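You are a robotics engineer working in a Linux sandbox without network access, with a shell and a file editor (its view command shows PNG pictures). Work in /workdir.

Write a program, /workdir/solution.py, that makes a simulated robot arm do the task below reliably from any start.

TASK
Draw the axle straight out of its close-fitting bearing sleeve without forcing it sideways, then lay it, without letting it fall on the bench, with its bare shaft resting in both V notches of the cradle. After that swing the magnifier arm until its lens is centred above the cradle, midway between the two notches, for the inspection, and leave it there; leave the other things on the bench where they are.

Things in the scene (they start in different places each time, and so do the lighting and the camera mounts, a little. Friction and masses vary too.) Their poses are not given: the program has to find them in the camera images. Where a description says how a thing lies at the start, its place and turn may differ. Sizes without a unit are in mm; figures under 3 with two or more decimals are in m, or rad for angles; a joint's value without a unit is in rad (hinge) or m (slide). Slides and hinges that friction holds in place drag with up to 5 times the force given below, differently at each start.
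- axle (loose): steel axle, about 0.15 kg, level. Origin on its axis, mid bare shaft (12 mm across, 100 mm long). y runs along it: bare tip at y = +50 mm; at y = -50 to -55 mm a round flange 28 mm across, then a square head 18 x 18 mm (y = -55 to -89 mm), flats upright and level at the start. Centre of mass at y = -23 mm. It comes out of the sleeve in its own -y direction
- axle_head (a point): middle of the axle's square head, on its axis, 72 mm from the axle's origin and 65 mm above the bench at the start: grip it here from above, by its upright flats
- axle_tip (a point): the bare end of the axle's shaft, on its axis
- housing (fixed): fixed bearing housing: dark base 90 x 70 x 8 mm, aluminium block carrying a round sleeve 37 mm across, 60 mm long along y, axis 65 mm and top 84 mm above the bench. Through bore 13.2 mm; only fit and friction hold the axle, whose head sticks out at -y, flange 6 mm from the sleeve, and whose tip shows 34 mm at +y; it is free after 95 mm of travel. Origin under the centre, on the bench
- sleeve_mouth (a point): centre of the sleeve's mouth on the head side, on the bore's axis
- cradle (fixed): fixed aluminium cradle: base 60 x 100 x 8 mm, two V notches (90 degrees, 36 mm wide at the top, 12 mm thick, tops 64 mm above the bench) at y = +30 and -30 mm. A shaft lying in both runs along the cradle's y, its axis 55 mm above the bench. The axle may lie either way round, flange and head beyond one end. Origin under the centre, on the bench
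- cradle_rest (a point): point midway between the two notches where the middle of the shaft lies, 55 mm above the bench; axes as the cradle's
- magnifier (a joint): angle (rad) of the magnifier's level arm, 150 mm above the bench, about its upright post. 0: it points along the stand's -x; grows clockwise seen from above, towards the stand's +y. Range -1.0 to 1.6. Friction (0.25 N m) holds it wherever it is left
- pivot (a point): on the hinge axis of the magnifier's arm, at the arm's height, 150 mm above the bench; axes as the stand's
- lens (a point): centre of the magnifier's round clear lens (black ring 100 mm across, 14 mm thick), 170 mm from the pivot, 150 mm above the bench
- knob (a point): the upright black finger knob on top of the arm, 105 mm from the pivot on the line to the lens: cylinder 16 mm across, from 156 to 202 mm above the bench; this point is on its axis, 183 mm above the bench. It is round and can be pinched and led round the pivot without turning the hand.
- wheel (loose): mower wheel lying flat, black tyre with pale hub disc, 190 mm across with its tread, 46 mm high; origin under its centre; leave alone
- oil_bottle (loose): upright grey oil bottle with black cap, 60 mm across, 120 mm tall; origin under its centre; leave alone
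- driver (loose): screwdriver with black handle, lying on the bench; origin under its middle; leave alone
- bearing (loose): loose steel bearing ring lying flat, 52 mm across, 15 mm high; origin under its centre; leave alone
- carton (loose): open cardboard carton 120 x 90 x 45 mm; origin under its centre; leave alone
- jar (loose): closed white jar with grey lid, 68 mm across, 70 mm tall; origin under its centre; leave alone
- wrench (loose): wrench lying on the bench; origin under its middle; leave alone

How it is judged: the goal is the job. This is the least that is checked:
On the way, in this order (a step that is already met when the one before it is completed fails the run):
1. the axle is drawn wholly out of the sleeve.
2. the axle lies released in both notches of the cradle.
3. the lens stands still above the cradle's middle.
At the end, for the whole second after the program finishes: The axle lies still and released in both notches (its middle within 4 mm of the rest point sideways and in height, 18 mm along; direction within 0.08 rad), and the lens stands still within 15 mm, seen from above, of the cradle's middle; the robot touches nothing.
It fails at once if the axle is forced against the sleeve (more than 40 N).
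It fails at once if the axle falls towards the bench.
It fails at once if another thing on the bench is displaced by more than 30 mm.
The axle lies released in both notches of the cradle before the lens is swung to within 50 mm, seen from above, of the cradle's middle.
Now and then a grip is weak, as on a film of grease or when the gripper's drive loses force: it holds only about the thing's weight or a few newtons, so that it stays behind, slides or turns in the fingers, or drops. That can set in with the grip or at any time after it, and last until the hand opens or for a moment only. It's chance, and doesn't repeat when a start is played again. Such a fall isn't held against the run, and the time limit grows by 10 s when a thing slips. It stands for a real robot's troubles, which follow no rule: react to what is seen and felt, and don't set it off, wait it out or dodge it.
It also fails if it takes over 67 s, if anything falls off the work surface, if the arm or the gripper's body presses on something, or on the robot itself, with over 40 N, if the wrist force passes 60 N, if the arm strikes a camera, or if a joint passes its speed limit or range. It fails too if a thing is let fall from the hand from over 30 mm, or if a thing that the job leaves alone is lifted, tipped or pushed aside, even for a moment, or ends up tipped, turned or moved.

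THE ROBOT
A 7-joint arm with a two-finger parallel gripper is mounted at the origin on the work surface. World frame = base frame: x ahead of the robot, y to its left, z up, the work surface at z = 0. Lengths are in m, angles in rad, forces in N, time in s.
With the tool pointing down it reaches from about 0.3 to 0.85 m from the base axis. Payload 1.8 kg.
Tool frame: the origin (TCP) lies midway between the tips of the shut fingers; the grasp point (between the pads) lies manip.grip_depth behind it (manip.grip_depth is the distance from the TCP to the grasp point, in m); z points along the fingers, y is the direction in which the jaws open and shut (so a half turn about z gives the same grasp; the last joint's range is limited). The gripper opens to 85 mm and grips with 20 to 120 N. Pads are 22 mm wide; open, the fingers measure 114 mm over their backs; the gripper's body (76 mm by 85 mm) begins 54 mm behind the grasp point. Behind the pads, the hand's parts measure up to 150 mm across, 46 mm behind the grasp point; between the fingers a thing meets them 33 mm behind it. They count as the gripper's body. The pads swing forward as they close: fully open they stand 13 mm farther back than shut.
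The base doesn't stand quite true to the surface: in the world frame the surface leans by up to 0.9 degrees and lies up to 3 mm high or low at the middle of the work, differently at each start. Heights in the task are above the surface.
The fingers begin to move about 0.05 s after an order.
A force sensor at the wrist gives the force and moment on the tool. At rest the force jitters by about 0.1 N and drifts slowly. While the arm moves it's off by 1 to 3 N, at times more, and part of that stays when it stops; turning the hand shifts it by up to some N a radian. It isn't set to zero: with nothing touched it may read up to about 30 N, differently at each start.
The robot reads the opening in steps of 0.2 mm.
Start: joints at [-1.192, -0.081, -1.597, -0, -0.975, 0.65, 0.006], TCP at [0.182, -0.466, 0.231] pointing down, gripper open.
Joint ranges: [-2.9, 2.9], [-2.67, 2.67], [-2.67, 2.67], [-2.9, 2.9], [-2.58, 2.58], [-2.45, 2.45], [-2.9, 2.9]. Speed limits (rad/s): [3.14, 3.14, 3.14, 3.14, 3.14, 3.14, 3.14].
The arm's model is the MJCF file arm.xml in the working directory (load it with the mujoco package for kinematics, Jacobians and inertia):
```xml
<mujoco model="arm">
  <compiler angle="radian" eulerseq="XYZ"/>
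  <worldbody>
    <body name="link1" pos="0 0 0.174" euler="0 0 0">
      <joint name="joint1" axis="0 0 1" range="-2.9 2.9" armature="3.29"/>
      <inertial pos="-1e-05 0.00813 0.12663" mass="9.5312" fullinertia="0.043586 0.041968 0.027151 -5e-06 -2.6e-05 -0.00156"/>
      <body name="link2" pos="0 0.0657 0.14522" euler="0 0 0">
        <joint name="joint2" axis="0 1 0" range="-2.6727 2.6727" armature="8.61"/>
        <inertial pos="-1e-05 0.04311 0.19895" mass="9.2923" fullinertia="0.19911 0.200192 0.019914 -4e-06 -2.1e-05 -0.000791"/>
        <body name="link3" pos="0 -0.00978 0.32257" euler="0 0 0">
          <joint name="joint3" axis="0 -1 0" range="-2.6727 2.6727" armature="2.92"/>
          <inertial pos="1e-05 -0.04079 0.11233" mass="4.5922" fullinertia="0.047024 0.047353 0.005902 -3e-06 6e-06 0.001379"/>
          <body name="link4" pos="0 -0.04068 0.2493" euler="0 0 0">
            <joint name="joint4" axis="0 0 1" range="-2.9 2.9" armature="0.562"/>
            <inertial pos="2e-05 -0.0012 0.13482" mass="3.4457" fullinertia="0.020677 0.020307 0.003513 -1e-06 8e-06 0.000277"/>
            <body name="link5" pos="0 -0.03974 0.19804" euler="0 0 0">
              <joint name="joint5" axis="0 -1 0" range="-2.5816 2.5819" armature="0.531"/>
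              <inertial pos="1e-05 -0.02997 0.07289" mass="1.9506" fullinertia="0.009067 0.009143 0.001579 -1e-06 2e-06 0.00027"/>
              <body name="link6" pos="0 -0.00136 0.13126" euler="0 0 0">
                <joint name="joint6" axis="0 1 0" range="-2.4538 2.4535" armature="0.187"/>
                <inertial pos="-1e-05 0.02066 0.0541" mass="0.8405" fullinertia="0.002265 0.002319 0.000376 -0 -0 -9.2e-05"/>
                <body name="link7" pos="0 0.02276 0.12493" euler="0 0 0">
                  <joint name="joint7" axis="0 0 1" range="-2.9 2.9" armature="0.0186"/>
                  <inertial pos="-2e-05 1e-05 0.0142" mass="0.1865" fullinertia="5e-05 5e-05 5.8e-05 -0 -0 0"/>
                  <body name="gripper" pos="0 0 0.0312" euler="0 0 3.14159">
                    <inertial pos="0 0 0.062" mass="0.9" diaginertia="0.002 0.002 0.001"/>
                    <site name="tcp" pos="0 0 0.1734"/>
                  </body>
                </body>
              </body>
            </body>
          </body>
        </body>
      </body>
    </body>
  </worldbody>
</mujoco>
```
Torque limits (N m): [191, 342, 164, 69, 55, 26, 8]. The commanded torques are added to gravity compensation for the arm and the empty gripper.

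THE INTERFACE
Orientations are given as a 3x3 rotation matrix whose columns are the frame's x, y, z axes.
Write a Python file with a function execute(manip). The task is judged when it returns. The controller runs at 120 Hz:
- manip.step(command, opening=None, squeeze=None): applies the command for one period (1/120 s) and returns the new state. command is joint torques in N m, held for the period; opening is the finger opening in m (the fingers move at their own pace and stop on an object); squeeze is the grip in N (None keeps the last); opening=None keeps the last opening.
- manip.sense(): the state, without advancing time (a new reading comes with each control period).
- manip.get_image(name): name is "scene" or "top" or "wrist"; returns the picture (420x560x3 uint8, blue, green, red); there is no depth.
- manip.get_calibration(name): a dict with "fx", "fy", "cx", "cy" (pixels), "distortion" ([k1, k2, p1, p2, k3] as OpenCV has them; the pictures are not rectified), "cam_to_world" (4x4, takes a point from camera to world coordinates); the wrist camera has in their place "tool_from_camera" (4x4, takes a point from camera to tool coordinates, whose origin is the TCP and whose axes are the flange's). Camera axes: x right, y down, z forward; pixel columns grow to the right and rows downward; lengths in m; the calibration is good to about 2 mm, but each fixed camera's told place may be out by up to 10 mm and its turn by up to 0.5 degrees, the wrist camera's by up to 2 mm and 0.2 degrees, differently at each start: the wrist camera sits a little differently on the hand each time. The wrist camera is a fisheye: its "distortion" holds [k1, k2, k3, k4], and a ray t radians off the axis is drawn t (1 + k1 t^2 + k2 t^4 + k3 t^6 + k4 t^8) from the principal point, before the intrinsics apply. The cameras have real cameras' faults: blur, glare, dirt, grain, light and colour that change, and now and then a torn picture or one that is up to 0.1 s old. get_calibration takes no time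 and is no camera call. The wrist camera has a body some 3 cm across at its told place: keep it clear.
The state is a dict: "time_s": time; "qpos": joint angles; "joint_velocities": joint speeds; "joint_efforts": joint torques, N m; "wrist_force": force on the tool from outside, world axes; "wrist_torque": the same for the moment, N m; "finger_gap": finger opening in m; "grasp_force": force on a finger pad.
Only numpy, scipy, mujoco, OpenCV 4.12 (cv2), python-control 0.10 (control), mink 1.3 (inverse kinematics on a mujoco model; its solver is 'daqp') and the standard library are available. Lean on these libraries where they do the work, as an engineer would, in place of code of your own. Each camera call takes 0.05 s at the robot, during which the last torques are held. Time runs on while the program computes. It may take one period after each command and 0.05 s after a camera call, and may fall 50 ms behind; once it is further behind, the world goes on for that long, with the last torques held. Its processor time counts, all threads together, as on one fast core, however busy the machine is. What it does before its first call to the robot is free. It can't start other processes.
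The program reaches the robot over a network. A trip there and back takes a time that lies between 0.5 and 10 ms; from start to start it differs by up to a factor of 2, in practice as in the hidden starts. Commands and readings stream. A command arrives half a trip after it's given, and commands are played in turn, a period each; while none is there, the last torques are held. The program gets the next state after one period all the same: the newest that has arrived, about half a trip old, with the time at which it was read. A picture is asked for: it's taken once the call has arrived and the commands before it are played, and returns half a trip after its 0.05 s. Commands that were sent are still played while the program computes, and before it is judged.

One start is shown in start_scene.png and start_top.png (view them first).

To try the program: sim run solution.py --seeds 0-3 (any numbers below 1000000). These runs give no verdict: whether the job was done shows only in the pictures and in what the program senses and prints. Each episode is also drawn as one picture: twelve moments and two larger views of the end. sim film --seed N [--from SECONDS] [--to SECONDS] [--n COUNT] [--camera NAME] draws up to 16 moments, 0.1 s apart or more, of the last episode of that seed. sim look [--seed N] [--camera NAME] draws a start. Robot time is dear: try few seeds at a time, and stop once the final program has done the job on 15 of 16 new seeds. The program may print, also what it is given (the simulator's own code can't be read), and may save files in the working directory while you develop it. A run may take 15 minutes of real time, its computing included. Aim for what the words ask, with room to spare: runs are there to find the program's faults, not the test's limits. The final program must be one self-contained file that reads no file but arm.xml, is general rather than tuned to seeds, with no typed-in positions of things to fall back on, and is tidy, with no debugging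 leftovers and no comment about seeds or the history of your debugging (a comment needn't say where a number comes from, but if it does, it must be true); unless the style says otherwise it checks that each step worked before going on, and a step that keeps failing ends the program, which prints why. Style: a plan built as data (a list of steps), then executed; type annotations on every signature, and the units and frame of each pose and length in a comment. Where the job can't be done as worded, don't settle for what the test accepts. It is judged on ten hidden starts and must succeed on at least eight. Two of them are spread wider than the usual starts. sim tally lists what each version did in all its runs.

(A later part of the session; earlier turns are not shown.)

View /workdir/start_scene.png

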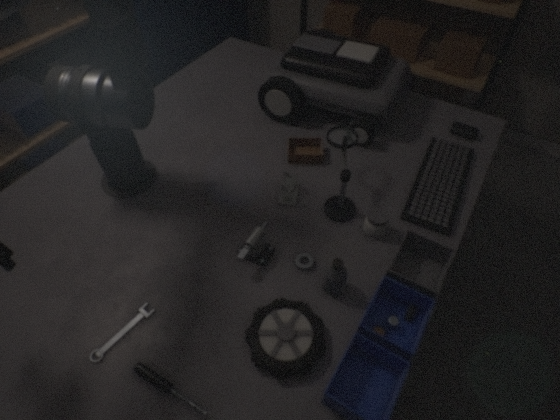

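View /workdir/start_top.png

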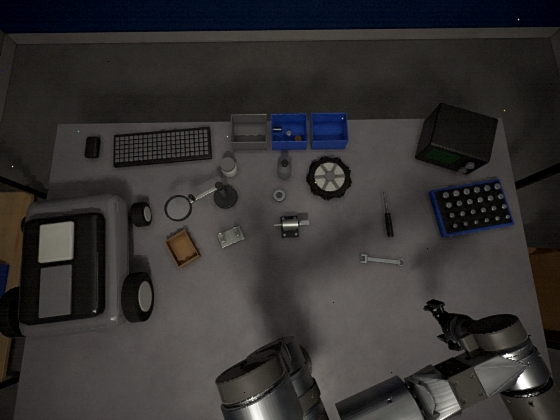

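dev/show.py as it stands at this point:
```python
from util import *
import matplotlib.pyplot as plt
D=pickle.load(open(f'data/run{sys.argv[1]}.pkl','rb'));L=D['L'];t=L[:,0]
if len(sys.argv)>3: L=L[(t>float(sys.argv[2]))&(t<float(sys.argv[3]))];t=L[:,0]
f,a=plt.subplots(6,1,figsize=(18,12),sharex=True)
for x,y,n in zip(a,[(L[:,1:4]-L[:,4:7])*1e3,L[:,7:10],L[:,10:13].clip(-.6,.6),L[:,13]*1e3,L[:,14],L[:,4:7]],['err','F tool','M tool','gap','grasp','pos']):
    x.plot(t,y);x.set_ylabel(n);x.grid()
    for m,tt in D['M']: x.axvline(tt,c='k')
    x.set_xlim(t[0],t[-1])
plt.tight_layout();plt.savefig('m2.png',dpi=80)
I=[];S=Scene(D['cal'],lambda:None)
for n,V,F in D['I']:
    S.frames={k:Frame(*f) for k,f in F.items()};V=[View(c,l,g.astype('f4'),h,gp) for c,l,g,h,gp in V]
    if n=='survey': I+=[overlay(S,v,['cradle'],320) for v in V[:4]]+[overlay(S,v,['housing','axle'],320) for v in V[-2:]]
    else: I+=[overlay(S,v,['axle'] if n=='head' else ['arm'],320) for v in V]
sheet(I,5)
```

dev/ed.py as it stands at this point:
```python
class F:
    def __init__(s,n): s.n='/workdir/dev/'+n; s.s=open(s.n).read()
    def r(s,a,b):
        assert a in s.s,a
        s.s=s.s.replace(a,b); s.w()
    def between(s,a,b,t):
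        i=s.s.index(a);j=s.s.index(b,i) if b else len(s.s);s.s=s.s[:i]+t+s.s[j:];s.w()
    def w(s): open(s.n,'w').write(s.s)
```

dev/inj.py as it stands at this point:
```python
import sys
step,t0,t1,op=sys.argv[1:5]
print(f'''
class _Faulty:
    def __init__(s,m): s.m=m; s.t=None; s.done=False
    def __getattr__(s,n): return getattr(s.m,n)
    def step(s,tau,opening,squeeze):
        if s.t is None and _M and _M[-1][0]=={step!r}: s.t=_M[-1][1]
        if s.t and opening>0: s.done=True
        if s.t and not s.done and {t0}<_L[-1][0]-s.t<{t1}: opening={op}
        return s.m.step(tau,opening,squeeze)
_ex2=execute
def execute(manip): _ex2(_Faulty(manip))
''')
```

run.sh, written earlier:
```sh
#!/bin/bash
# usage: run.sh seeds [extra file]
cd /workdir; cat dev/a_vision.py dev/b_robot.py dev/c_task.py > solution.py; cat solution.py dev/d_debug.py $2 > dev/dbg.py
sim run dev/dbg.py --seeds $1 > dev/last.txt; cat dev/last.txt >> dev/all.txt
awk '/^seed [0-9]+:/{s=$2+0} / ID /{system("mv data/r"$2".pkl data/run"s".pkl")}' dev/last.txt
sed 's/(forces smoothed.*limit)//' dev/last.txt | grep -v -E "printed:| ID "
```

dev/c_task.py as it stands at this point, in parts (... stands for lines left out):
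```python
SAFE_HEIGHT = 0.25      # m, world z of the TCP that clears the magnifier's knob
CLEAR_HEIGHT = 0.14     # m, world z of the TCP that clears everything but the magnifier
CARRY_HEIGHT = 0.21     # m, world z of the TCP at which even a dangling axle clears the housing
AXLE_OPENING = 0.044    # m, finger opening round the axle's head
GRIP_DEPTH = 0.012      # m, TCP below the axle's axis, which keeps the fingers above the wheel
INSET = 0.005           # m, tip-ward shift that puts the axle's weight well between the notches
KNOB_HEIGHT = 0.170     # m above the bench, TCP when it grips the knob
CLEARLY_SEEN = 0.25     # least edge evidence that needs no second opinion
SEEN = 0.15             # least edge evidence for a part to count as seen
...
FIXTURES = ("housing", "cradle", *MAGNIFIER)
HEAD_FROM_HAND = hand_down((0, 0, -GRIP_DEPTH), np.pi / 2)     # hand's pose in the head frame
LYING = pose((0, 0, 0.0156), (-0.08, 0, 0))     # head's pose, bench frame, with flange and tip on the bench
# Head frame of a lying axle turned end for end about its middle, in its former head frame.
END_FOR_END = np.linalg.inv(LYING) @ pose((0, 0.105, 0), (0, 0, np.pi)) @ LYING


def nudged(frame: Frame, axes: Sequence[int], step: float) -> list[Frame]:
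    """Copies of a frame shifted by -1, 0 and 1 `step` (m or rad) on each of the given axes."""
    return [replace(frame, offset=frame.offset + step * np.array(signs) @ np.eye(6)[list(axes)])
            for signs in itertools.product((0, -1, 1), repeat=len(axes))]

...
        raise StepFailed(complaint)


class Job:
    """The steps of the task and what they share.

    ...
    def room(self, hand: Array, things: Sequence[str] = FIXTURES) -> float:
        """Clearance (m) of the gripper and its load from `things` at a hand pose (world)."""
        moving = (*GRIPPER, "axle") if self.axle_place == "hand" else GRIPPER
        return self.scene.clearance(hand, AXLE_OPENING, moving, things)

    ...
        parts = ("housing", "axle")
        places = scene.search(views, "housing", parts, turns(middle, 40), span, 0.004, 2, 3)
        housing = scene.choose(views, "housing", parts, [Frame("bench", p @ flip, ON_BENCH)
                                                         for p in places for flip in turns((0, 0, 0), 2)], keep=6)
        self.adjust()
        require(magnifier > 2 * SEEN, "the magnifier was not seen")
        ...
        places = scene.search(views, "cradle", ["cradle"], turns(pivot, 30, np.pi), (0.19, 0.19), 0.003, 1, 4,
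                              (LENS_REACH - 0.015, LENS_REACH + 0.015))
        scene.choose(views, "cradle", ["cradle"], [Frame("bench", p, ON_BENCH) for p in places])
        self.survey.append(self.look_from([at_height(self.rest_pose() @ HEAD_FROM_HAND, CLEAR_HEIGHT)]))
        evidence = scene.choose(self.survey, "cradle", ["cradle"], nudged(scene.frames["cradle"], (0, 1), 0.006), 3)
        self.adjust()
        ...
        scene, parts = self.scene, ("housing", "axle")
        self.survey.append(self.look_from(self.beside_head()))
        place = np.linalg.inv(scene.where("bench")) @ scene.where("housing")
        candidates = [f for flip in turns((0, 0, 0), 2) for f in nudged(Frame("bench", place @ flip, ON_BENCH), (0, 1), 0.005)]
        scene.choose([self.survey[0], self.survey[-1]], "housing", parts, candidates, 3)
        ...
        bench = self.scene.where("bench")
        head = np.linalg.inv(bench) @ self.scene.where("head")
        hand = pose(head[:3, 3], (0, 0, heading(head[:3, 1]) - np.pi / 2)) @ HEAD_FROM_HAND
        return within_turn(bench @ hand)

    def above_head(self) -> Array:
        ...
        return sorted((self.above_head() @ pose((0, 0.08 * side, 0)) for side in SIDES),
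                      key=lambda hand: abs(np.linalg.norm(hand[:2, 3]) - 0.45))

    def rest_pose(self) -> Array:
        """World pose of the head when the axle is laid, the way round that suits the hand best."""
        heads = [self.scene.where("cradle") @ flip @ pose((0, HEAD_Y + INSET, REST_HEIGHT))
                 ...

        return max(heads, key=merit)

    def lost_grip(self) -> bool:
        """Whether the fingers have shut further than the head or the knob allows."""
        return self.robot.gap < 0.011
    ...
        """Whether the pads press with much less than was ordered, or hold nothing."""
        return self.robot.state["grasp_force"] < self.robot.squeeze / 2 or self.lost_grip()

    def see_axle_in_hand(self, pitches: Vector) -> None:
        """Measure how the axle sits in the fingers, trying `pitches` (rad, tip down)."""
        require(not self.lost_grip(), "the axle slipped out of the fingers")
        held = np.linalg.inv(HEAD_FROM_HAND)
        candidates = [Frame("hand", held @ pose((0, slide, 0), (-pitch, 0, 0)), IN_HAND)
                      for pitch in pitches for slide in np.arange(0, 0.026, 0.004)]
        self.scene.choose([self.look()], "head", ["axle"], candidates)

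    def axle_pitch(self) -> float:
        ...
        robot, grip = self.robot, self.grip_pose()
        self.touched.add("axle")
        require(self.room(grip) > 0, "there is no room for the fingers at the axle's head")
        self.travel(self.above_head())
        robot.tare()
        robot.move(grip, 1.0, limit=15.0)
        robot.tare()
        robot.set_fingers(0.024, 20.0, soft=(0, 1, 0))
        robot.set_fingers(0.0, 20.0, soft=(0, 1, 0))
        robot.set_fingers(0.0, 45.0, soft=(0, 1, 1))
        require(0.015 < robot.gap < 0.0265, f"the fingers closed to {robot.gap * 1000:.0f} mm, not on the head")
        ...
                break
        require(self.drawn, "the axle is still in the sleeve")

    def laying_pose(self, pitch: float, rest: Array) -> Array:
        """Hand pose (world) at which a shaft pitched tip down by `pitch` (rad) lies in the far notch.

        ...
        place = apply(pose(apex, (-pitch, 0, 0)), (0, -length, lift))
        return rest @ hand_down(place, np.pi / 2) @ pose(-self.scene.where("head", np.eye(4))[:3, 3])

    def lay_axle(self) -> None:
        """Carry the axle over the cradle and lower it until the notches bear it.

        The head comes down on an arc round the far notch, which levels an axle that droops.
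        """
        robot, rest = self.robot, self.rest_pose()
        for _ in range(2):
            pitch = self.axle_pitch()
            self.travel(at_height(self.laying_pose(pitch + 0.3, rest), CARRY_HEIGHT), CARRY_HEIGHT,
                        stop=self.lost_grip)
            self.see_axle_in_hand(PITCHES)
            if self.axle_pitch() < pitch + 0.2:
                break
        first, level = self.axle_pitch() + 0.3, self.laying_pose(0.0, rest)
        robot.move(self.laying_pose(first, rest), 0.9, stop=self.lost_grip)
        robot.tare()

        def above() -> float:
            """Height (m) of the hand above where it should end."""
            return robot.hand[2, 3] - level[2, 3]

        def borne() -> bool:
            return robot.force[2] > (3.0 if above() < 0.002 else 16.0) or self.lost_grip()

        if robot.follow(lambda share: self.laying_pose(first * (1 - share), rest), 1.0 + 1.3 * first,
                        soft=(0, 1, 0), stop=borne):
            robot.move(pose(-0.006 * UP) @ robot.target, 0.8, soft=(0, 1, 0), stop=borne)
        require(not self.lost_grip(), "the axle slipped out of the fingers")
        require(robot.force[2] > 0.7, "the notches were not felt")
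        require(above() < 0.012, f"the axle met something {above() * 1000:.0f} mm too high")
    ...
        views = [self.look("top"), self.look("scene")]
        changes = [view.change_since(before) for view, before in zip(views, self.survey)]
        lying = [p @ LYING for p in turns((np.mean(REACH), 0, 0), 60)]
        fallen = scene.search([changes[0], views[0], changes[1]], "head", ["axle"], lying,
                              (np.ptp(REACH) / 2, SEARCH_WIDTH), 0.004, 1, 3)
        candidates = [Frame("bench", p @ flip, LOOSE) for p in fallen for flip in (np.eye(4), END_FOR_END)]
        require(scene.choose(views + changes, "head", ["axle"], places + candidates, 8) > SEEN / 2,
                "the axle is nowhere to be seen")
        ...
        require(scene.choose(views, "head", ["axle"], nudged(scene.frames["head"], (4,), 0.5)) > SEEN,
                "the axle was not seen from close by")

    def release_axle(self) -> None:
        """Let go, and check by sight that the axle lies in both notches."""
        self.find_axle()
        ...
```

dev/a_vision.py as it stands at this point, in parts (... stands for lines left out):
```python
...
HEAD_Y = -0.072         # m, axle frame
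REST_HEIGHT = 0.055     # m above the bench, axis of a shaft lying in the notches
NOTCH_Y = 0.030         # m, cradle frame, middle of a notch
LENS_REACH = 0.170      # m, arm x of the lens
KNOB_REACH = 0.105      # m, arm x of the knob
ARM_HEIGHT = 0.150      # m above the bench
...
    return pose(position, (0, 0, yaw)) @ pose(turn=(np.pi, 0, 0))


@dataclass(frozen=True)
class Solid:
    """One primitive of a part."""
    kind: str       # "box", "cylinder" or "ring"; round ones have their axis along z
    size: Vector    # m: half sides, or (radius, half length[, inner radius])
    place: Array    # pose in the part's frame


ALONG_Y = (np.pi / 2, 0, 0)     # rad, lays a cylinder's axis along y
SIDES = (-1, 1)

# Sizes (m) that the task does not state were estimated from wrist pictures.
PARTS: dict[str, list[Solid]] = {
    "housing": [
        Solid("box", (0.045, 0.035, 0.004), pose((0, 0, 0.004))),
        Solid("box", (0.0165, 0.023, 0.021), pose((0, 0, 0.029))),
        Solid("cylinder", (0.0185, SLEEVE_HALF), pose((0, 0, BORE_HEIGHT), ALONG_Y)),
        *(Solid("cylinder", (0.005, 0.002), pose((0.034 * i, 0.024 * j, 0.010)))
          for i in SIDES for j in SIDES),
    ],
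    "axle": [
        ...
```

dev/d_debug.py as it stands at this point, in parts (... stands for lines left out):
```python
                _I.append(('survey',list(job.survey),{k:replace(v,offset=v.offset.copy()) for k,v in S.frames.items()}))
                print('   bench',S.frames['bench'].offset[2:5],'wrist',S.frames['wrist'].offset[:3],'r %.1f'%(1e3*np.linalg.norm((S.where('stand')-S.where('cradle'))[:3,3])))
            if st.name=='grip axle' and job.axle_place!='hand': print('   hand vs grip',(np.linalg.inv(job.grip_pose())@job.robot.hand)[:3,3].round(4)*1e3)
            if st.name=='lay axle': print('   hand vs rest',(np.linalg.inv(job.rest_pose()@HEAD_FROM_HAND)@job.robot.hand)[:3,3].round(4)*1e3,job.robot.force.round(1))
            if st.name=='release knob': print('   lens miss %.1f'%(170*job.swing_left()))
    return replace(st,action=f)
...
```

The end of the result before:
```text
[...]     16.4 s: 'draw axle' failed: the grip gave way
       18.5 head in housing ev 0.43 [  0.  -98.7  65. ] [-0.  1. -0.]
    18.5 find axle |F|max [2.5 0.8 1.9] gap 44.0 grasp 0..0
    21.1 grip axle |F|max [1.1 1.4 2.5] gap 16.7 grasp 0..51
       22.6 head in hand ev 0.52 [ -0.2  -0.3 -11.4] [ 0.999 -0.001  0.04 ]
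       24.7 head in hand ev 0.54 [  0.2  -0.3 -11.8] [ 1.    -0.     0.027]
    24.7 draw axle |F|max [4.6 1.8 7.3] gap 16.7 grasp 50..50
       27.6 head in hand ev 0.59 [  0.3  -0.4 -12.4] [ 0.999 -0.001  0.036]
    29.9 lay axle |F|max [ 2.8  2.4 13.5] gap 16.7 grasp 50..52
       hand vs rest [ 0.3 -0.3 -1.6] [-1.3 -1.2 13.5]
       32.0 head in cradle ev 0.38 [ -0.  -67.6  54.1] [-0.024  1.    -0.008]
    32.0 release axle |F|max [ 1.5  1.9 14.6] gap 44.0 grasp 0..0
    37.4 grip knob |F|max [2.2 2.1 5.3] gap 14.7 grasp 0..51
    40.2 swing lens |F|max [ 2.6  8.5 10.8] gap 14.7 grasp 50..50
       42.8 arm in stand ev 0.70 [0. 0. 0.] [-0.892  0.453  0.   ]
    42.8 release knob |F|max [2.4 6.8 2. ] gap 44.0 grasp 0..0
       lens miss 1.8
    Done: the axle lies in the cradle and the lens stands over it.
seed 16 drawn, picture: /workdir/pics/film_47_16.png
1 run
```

```bash
cd /workdir; python dev/show.py 14; cp m.png m3.png; python dev/show.py 15 20 40; sim film --seed 15 --from 21 --to 38 --n 16
```

View /workdir/m3.png

View /workdir/m.png

View /workdir/m2.png

```text
picture: /workdir/pics/part_0_15.png
```

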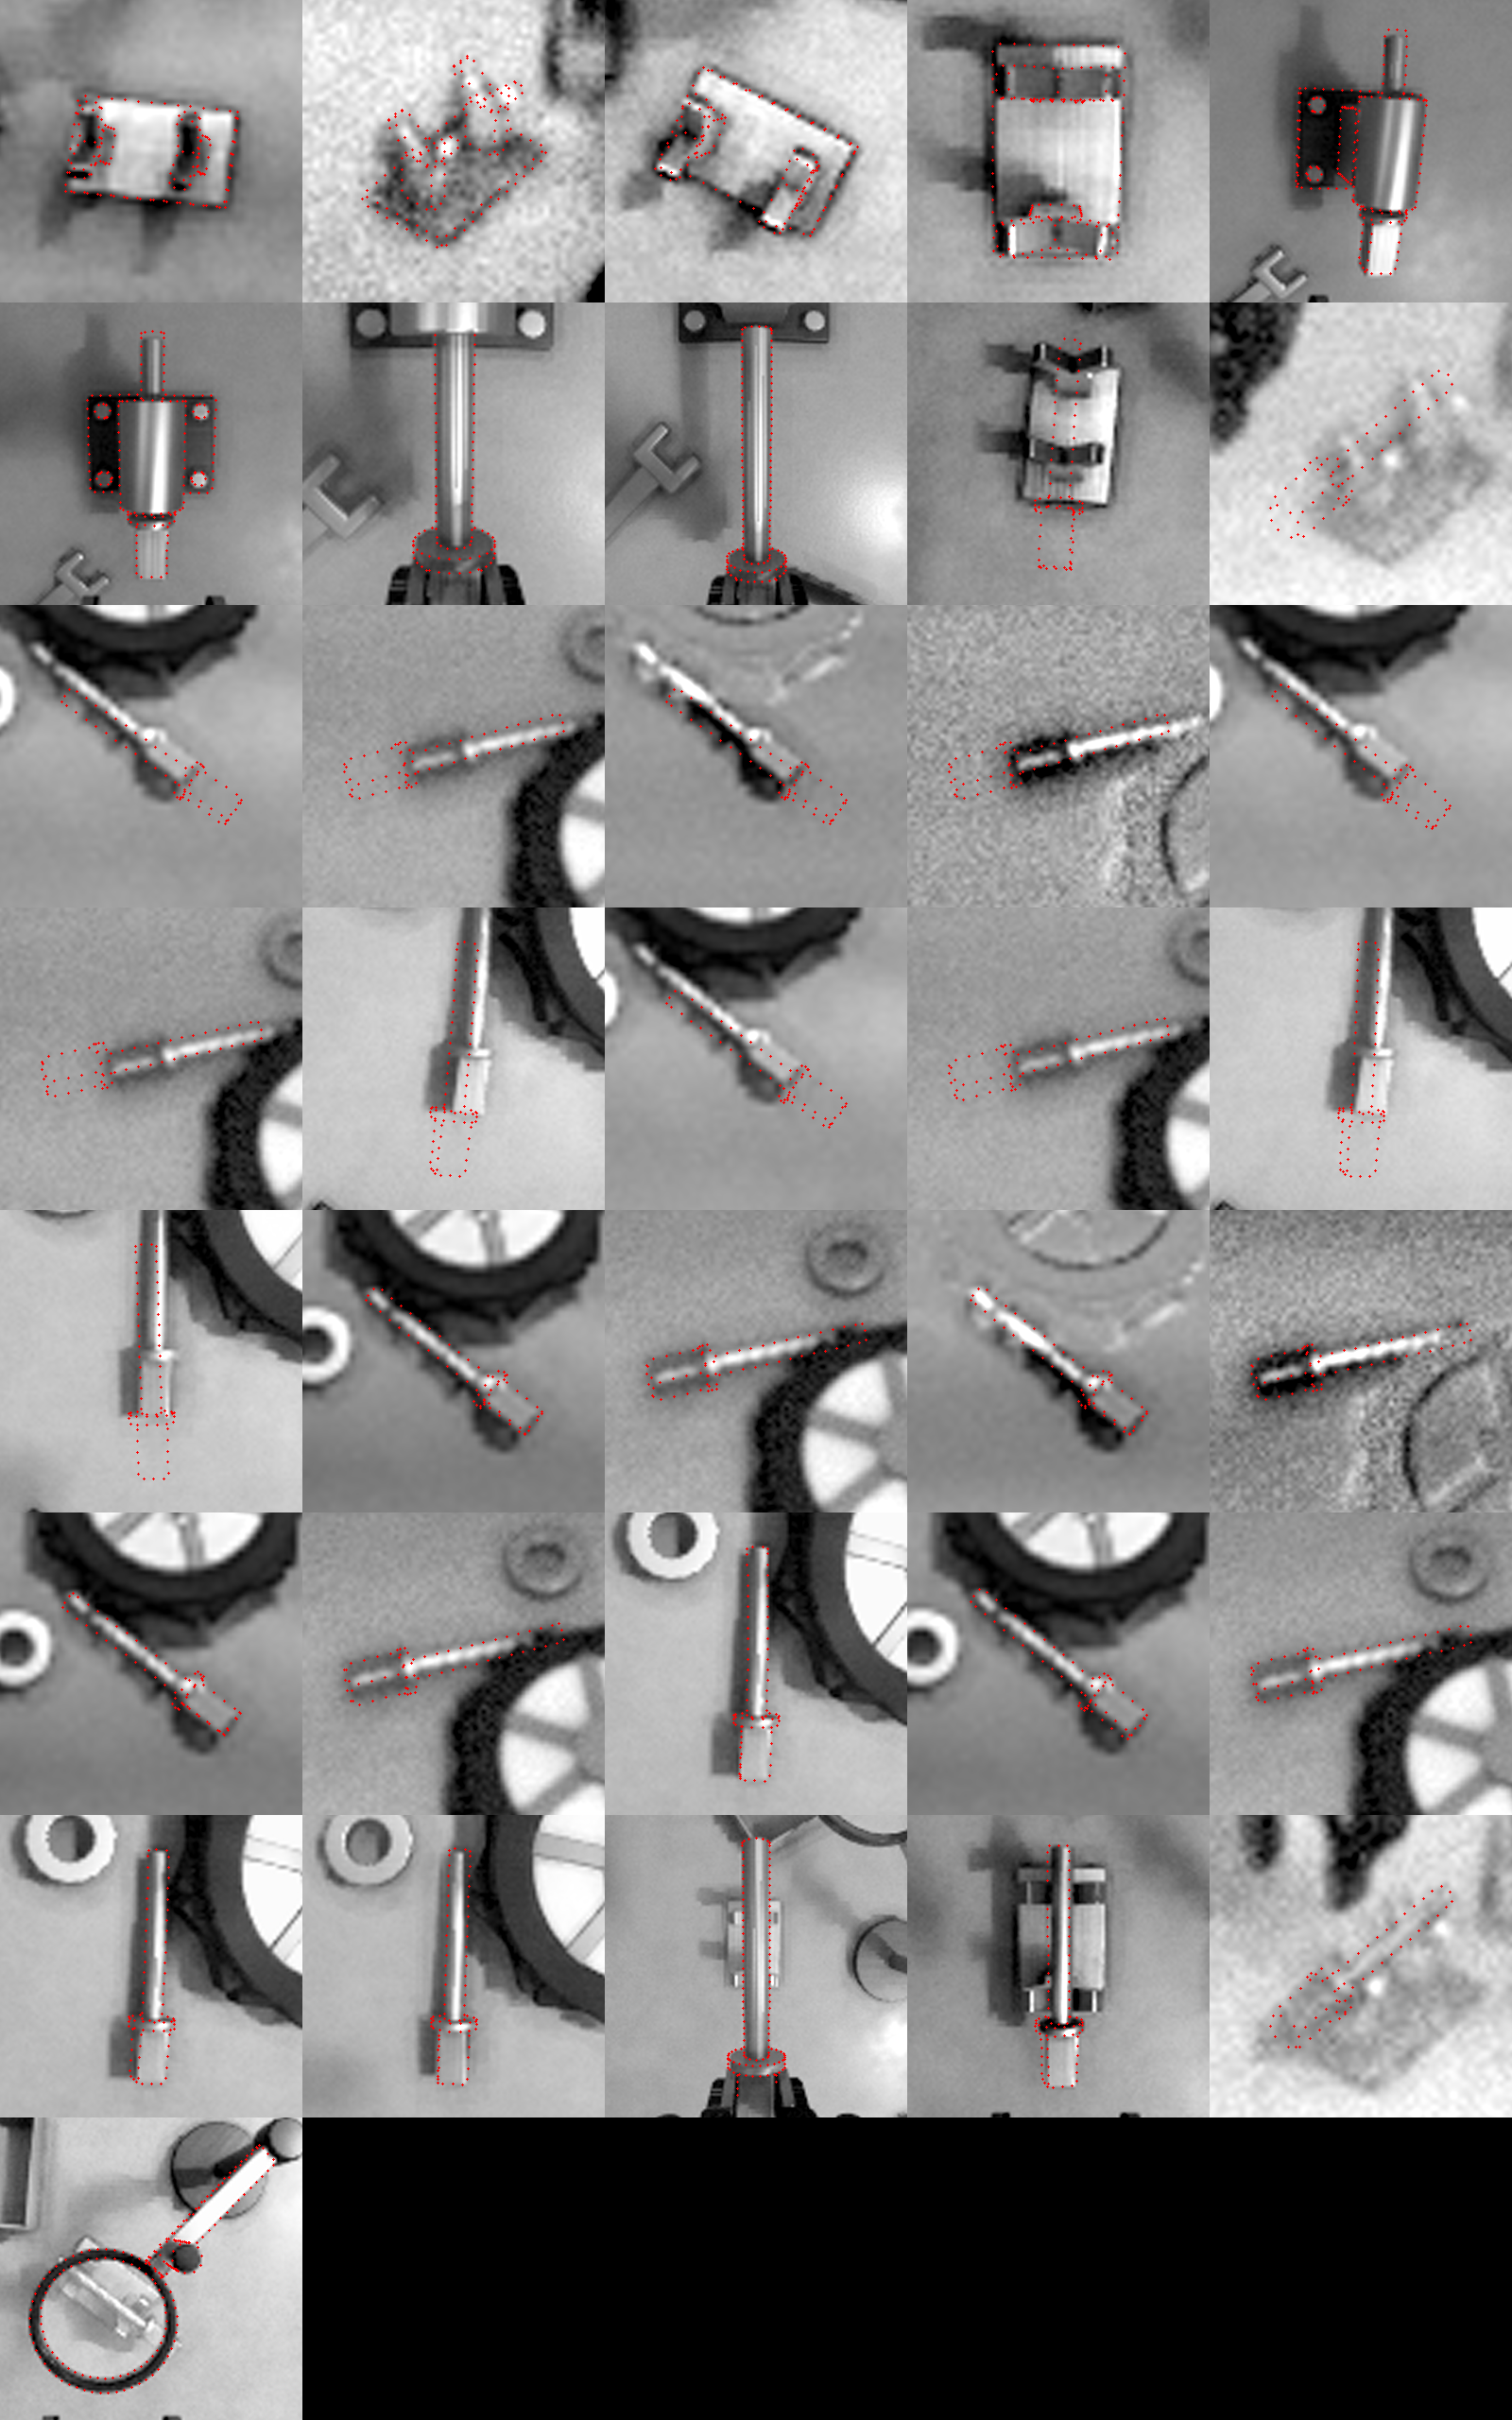

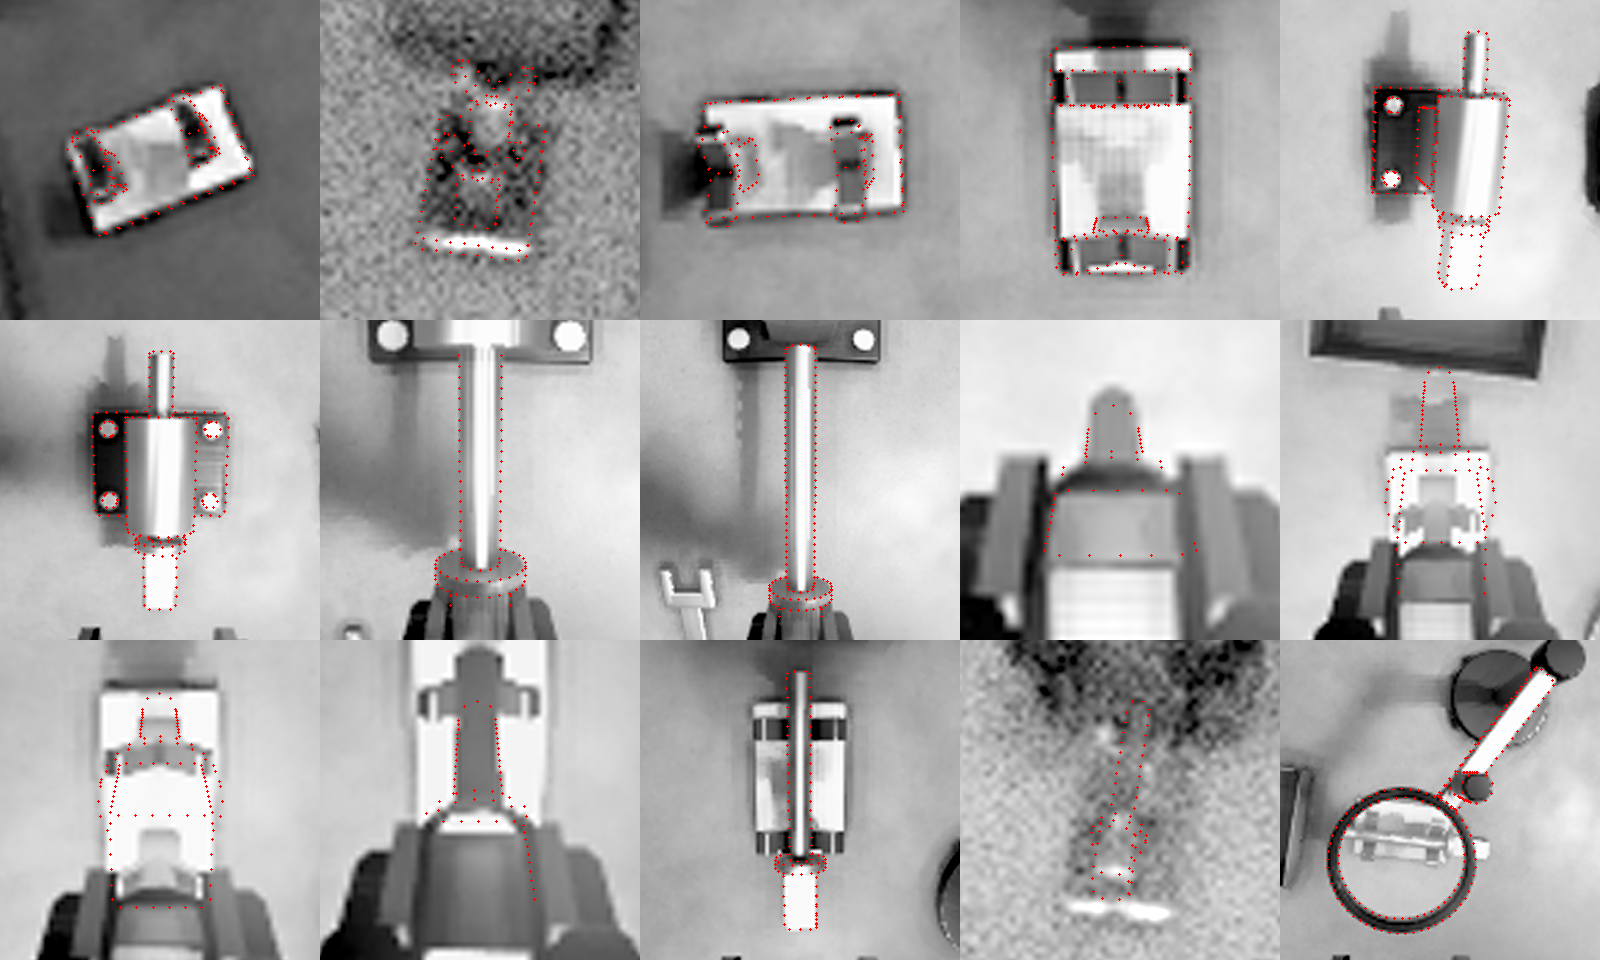

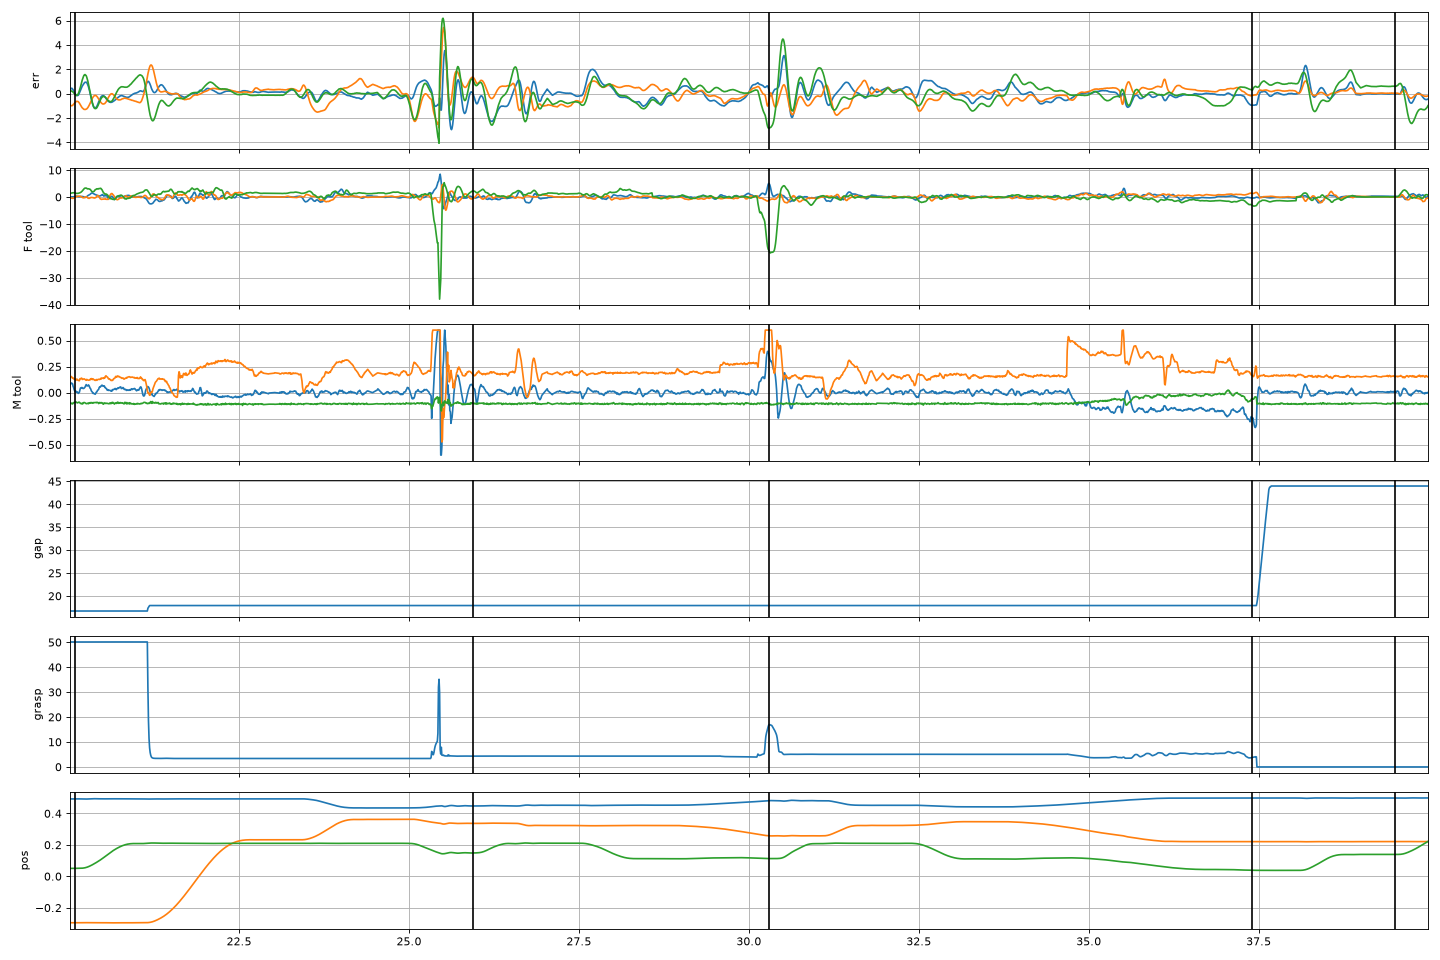

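```bash
cd /workdir/dev; python - <<'E'
from ed import F
t=F('c_task.py')
t.between("    def rest_pose","    def lost_grip",'''    def plan_laying(self) -> Laying:
        """The way round to lay the axle that leaves the hand room, and else turns it least."""
        scene, held = self.scene, self.axle_place == "hand"
        head = scene.where("head", np.eye(4)) if held else np.linalg.inv(HAND_ON_HEAD)
        droop = DROOP_MARGIN + (self.axle_pitch() if held else 0.0)

        def merit(laying: Laying) -> float:
            hands = [at_height(laying.hand(0), CARRY_HEIGHT), *map(laying.hand, np.linspace(0, 1, 5))]
            room = min(self.room(hand, ("housing", *MAGNIFIER)) for hand in hands)
            yaw = relative_yaw(hands[-1])
            turn = abs(yaw - relative_yaw(self.robot.target if held else self.grip_pose()))
            return min(room, 0.02) - 0.002 * turn - (abs(yaw) > YAW_LIMIT)

        return max((Laying(scene.where("cradle") @ flip, head[:3, 3], droop) for flip in HALF_TURNS), key=merit)

''')
t.r("self.rest_pose() @ HEAD_FROM_HAND","self.plan_laying().hand(1)")
t.r("class Job:",'''@dataclass(frozen=True)
class Laying:
    """Path into the cradle: an arc round the far notch, which levels an axle that droops."""
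    cradle: Array       # world pose of the cradle, turned so that y points the way the tip will
    head: Array         # m, hand frame, middle of the axle's head
    droop: float        # rad, the steepest tip-down pitch of the axle that the path allows for

    def hand(self, share: float) -> Array:
        """Hand pose (world) from the start of the path (0) to the axle's rest (1)."""
        wanted = self.droop * (1 - share)
        pitch = min(wanted, np.pi / 2)
        # An axle swung past the vertical starts further out, so that its tip clears the notch.
        beyond = (TIP_Y - HEAD_Y) * np.sin(wanted - pitch)      # m, cradle y
        apex = (0, NOTCH_EDGE + beyond, REST_HEIGHT - SHAFT_RADIUS * 2 ** 0.5)      # m, cradle frame
        from_apex = (0, HEAD_Y + INSET - NOTCH_EDGE, SHAFT_RADIUS * np.hypot(1, np.cos(pitch)))     # m, axle axes
        return self.cradle @ hand_down(apply(pose(apex, (-pitch, 0, 0)), from_apex), np.pi / 2) @ pose(-self.head)


class Job:''')
t.r("KNOB_HEIGHT =","DROOP_MARGIN = 0.25     # rad, allowed for beyond the measured pitch of the held axle\nKNOB_HEIGHT =")
t.between("    def laying_pose","        require(not self.lost_grip(), \"the axle slipped out of the fingers\")\n        require(robot.force",'''    def lay_axle(self) -> None:
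        """Carry the axle over the cradle, see how it hangs, and lower it until the notches bear it."""
        robot = self.robot
        self.travel(at_height(self.plan_laying().hand(0), CARRY_HEIGHT), CARRY_HEIGHT, stop=self.lost_grip)
        self.see_axle_in_hand(PITCHES, ("wrist", "scene"))
        laying = self.plan_laying()
        if np.linalg.norm((laying.hand(0) - robot.target)[:2, 3]) > 0.015:
            self.travel(at_height(laying.hand(0), CARRY_HEIGHT), CARRY_HEIGHT, stop=self.lost_grip)
        require(not self.lost_grip(), "the axle slipped out of the fingers")

        def above() -> float:
            """Height (m, world z) of the hand above the end of the path."""
            return robot.hand[2, 3] - laying.hand(1)[2, 3]

        def borne() -> bool:
            """Whether to stop; turning the axle level in the fingers takes the larger force (N)."""
            return robot.force[2] > (3.0 if above() < 0.003 else 13.0) or self.lost_grip()

        robot.tare()
        require(robot.move(laying.hand(0), 1.2, stop=self.lost_grip, limit=10.0),
                "the axle slipped out of the fingers")
        robot.tare()
        if robot.follow(laying.hand, 1.0 + 1.3 * laying.droop, soft=(0, 1, 0), stop=borne):
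            robot.move(pose(-0.006 * UP) @ robot.target, 0.8, soft=(0, 1, 0), stop=borne)
''')
t.r("pitches: Vector) -> None","pitches: Vector, cameras: Sequence[str] = (\"wrist\",)) -> None")
t.r("held @ pose((0, slide, 0), (-pitch, 0, 0))","held @ pose(turn=(-pitch, 0, 0)) @ pose((0, slide, 0))")
t.r("np.arange(0, 0.026, 0.004)","np.arange(0, 0.026, 0.005)")
t.r('self.scene.choose([self.look()], "head", ["axle"], candidates)','self.scene.choose([self.look(camera) for camera in cameras], "head", ["axle"], candidates)')
t.between("        candidates = [Frame(\"bench\", p @ flip, LOOSE)","    def release_axle",'''        candidates = places + [Frame("bench", p, LOOSE) for p in fallen]
        require(scene.choose(views + changes, "head", ["axle"], candidates) > SEEN / 2,
                "the axle is nowhere to be seen")
        views = [*changes, self.look_from(self.beside_head())]
        self.close_in(views)
        views.append(self.look_from([self.above_head()]))
        require(self.close_in(views) > SEEN, "the axle was not seen from close by")

    def close_in(self, views: list[View]) -> float:
        """Seek the axle near where it is thought to be, newest view first; return its evidence."""
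        scene = self.scene
        if self.axle_place != "bench":
            return scene.choose(views, "head", ["axle"], nudged(scene.frames["head"], (1,), 0.005))
        head = np.linalg.inv(scene.where("bench")) @ scene.where("head")
        middle, yaw = apply(head, (0, TIP_Y, 0)) * (1, 1, 0), heading(head[:3, 1]) - np.pi / 2
        lying = [pose(middle, (0, 0, yaw + turn)) @ flip @ LYING
                 for flip in HALF_TURNS for turn in np.linspace(-0.2, 0.2, 9)]
        found = scene.search(views[::-1], "head", ["axle"], lying, (0.1, 0.1), 0.002, 1, 3)
        rolled = [f for p in found for f in nudged(Frame("bench", p, LOOSE), (4,), np.pi / 6)]
        return scene.choose(views, "head", ["axle"], rolled, 5)

''')
t.r("[changes[0], views[0], changes[1]]","[*changes, views[0]]")
t.between("# Head frame of a lying axle turned","\n\ndef nudged","HALF_TURNS = turns((0, 0, 0), 2)\n")
t.s=t.s.replace("in turns((0, 0, 0), 2)","in HALF_TURNS").replace("HEAD_FROM_HAND","HAND_ON_HEAD");t.w()
t.r("        return within_turn(bench @ hand)","        return within_turn(bench @ at_height(hand, max(hand[2, 3], 0.004)))")
t.r("        self.travel(self.above_head())\n        robot.tare()\n        robot.move(grip, 1.0, limit=15.0)","        robot.opening = NARROW_OPENING\n        self.travel(self.above_head())\n        robot.tare()\n        robot.move(grip, 1.1, limit=10.0)")
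t.r("        robot.set_fingers(0.024, 20.0, soft=(0, 1, 0))\n","")
t.r("AXLE_OPENING = 0.044    # m, finger opening round the axle's head","OPENING = 0.044         # m, usual finger opening\nNARROW_OPENING = 0.035  # m, finger opening on the way down to the axle's head")
t.r("AXLE_OPENING","OPENING")
F('a_vision.py').r("LENS_REACH = ","NOTCH_EDGE = 0.036      # m, cradle y of a notch's outer face\nLENS_REACH = ")
d=F('d_debug.py');d.r("job.rest_pose()@HEAD_FROM_HAND","job.plan_laying().hand(1)")
E
cd ..; python dev/inj.py "draw axle" 1.0 1.5 0.0179 > dev/i.py; dev/run.sh 17 dev/i.py;  grep -q Traceback dev/last.txt || { python dev/inj.py "draw axle" 1.0 30 0.0179 > dev/i.py; dev/run.sh 15 dev/i.py;  python dev/inj.py "draw axle" 0.1 0.5 0.025 > dev/i.py; dev/run.sh 18 dev/i.py; python dev/inj.py "draw axle" 1.9 2.3 0.025 > dev/i.py; dev/run.sh 19 dev/i.py; }
```

```text
seed 17: ran (40.2 s)
  peaks : {'wrist_N': 21.15, 'joint_speed': 0.65}
       6.3 cradle in bench ev 0.20 [514.9  25.2   0. ] [-0.42  -0.907  0.   ]
    12.2 measure housing |F|max [3.4 2.9 2.5] gap 44.0 grasp 0..0
       bench [-0.0012  0.0085 -0.0038] wrist [-0.0002  0.001   0.0005] r 169.6
    14.6 grip axle |F|max [1.2 1.  3.8] gap 16.9 grasp 0..51
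       16.9 head in hand ev 0.43 [ -4.4  -0.4 -12. ] [ 0.998 -0.     0.059]
       19.0 head in hand ev 0.53 [ -2.7  -0.5 -11.9] [1.    0.    0.007]
    19.0 draw axle |F|max [ 1.9  1.2 10. ] gap 16.9 grasp 50..50
       22.4 head in hand ev 0.57 [ -4.4  -0.4 -11.7] [ 0.997 -0.     0.076]
    24.8 lay axle |F|max [ 3.5  2.7 16.6] gap 16.9 grasp 4..49
       hand vs rest [  1.9   0.9 -13.6] [-0.8 -0.9 16.5]
    24.8 s: 'lay axle' failed: the axle met something 14 mm too high
       27.0 head in hand ev 0.58 [ -4.5  -0.4 -11.6] [ 0.997 -0.     0.073]
    29.5 lay axle |F|max [ 2.5  2.2 18.2] gap 16.9 grasp 47..48
       hand vs rest [  1.9   1.  -13.6] [-2.  -0.6 17.7]
    29.5 s: 'lay axle' failed: the axle met something 14 mm too high
       31.8 head in hand ev 0.58 [ -4.5  -0.4 -11.6] [ 0.997 -0.     0.072]
    34.2 lay axle |F|max [ 1.9  2.7 18.4] gap 16.9 grasp 47..48
       hand vs rest [  1.8   0.9 -13.6] [-1.7 -0.5 16.9]
    34.2 s: 'lay axle' failed: the axle met something 14 mm too high
       36.5 head in hand ev 0.57 [ -4.6  -0.4 -11.5] [ 0.997 -0.     0.074]
    38.9 lay axle |F|max [ 2.   2.8 17.6] gap 16.9 grasp 47..49
       hand vs rest [  1.7   0.8 -13.5] [-1.7 -0.8 17.2]
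    38.9 s: 'lay axle' failed: the axle met something 14 mm too high
    Giving up: 'lay axle' failed 4 times.
seed 17 drawn, picture: /workdir/pics/film_48_17.png
1 run
seed 15: ran (43.2 s)
  peaks : {'wrist_N': 10.51, 'joint_speed': 0.7}
    13.2 measure housing |F|max [4.  2.8 2.2] gap 44.0 grasp 0..0
       bench [-0.0012  0.0082 -0.0004] wrist [0.0011 0.0006 0.0002] r 170.5
    15.6 grip axle |F|max [1.1 1.7 3.3] gap 16.7 grasp 0..51
       17.8 head in hand ev 0.49 [  0.2  -0.3 -11.5] [ 0.998 -0.002  0.055]
       19.9 head in hand ev 0.55 [  0.6  -0.4 -12.3] [ 0.998 -0.001  0.061]
    19.9 draw axle |F|max [2.4 1.3 6.8] gap 16.7 grasp 50..50
       23.6 head in hand ev 0.22 [  0.3   0.3 -13. ] [-0.292 -0.006  0.956]
    29.5 lay axle |F|max [2.6 2.  3.8] gap 17.9 grasp 3..4
       hand vs rest [ 0.3  1.2 -2.9] [ 2.2 -0.7  3.8]
       31.6 head in cradle ev 0.33 [  1.6 -61.4  53.8] [-0.032  0.999 -0.01 ]
    31.6 release axle |F|max [1.6 2.  4. ] gap 44.0 grasp 0..0
    36.8 grip knob |F|max [1.7 2.3 4.5] gap 14.7 grasp 0..52
    39.3 swing lens |F|max [ 3.5  5.1 10.6] gap 14.7 grasp 50..51
       41.9 arm in stand ev 0.75 [0. 0. 0.] [-0.795  0.606  0.   ]
    41.9 release knob |F|max [3.2 2.5 2.3] gap 44.0 grasp 0..0
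       lens miss 2.2
    Done: the axle lies in the cradle and the lens stands over it.
seed 15 drawn, picture: /workdir/pics/film_49_15.png
1 run
seed 18: ran (57.99 s)
  peaks : {'wrist_N': 10.2, 'joint_speed': 0.69}
    13.0 measure housing |F|max [2.4 2.2 2.3] gap 44.0 grasp 0..0
       bench [-0.0043  0.0003 -0.0131] wrist [-0.0003 -0.0004  0.0001] r 169.7
    15.4 grip axle |F|max [1.3 1.1 2.8] gap 16.9 grasp 0..51
       17.7 head in hand ev 0.61 [ -1.5  -0.1 -11.7] [0.998 0.001 0.063]
       19.8 head in hand ev 0.58 [ -1.   -0.1 -11.8] [0.999 0.002 0.039]
    19.8 draw axle |F|max [ 2.2  1.9 10.7] gap 16.9 grasp 51..51
    20.5 lay axle |F|max [1.8 1.7 4.4] gap 0.6 grasp 0..0
       hand vs rest [-397.1  124.8 -155.2] [-0.1  0.1  4.4]
    20.5 s: 'lay axle' failed: the axle slipped out of the fingers
       22.4 head in housing ev 0.21 [  -0.1 -147.3   65. ] [-0.001  1.     0.   ]
       25.9 head in bench ev 0.26 [ 408.1 -291.8   17.7] [ 0.284  0.958 -0.049]
       28.9 head in bench ev 0.37 [ 458.6 -146.8   13.4] [-0.235 -0.968 -0.092]
       33.3 head in bench ev 0.35 [ 412.8 -294.4   16.8] [ 0.215  0.974 -0.073]
    33.3 find axle |F|max [3.5 2.6 4.2] gap 44.0 grasp 0..0
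    38.3 grip axle |F|max [1.5 1.6 3. ] gap 21.1 grasp 0..44
       41.9 head in hand ev 0.46 [  1.3   0.9 -11.3] [0.993 0.016 0.116]
    44.7 lay axle |F|max [2.5 4.  5.2] gap 21.1 grasp 44..44
       hand vs rest [ 0.9  0.7 -2.9] [-0.3 -0.9  5.2]
       46.8 head in cradle ev 0.32 [ 0.  66.7 55.1] [-0.031 -1.    -0.003]
    46.8 release axle |F|max [1.  1.  5.9] gap 44.0 grasp 0..0
    51.4 grip knob |F|max [2.5 3.3 2.6] gap 14.7 grasp 0..51
    54.1 swing lens |F|max [5.5 8.  9.4] gap 14.7 grasp 50..50
       56.7 arm in stand ev 0.67 [0. 0. 0.] [-0.878  0.479  0.   ]
    56.7 release knob |F|max [5.7 4.6 3.2] gap 44.0 grasp 0..0
       lens miss 0.1
    Done: the axle lies in the cradle and the lens stands over it.
seed 18 drawn, picture: /workdir/pics/film_50_18.png
1 run
seed 19: ran (39.48 s, 0.06 s of it while the program computed)
  peaks : {'wrist_N': 10.34, 'joint_speed': 0.69}
    12.6 measure housing |F|max [1.4 2.6 1.7] gap 44.0 grasp 0..0
       bench [-0.0048  0.0056 -0.0088] wrist [0.0005 0.0001 0.0001] r 168.6
    14.9 grip axle |F|max [1.6 1.  2.6] gap 24.7 grasp 0..44
       17.3 head in hand ev 0.19 [ -2.7  -0.3 -11.9] [ 1.    -0.001 -0.007]
       19.4 head in hand ev 0.18 [ -1.3  -0.4 -12.1] [ 0.999 -0.004 -0.032]
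    19.4 draw axle |F|max [2.  1.8 3.9] gap 24.7 grasp 44..44
       22.6 head in hand ev 0.41 [ -4.1  -0.3 -10.8] [ 0.999 -0.001  0.049]
    25.8 lay axle |F|max [2.6 3.  3.8] gap 24.7 grasp 36..44
       hand vs rest [-0.1 -0.5 -0.4] [-0.9 -0.4  3. ]
       27.8 head in cradle ev 0.38 [ -0.5 -72.6  53.9] [ 0.005  1.    -0.007]
    27.8 release axle |F|max [1.5 1.6 3.9] gap 44.0 grasp 0..0
    32.9 grip knob |F|max [1.7 2.1 3.7] gap 14.7 grasp 0..51
    35.6 swing lens |F|max [ 3.6  9.  10.3] gap 14.7 grasp 50..51
       38.2 arm in stand ev 0.72 [0. 0. 0.] [-0.867  0.498  0.   ]
    38.2 release knob |F|max [2.1 7.2 3. ] gap 44.0 grasp 0..0
       lens miss 1.9
    Done: the axle lies in the cradle and the lens stands over it.
seed 19 drawn, picture: /workdir/pics/film_51_19.png
1 run
```

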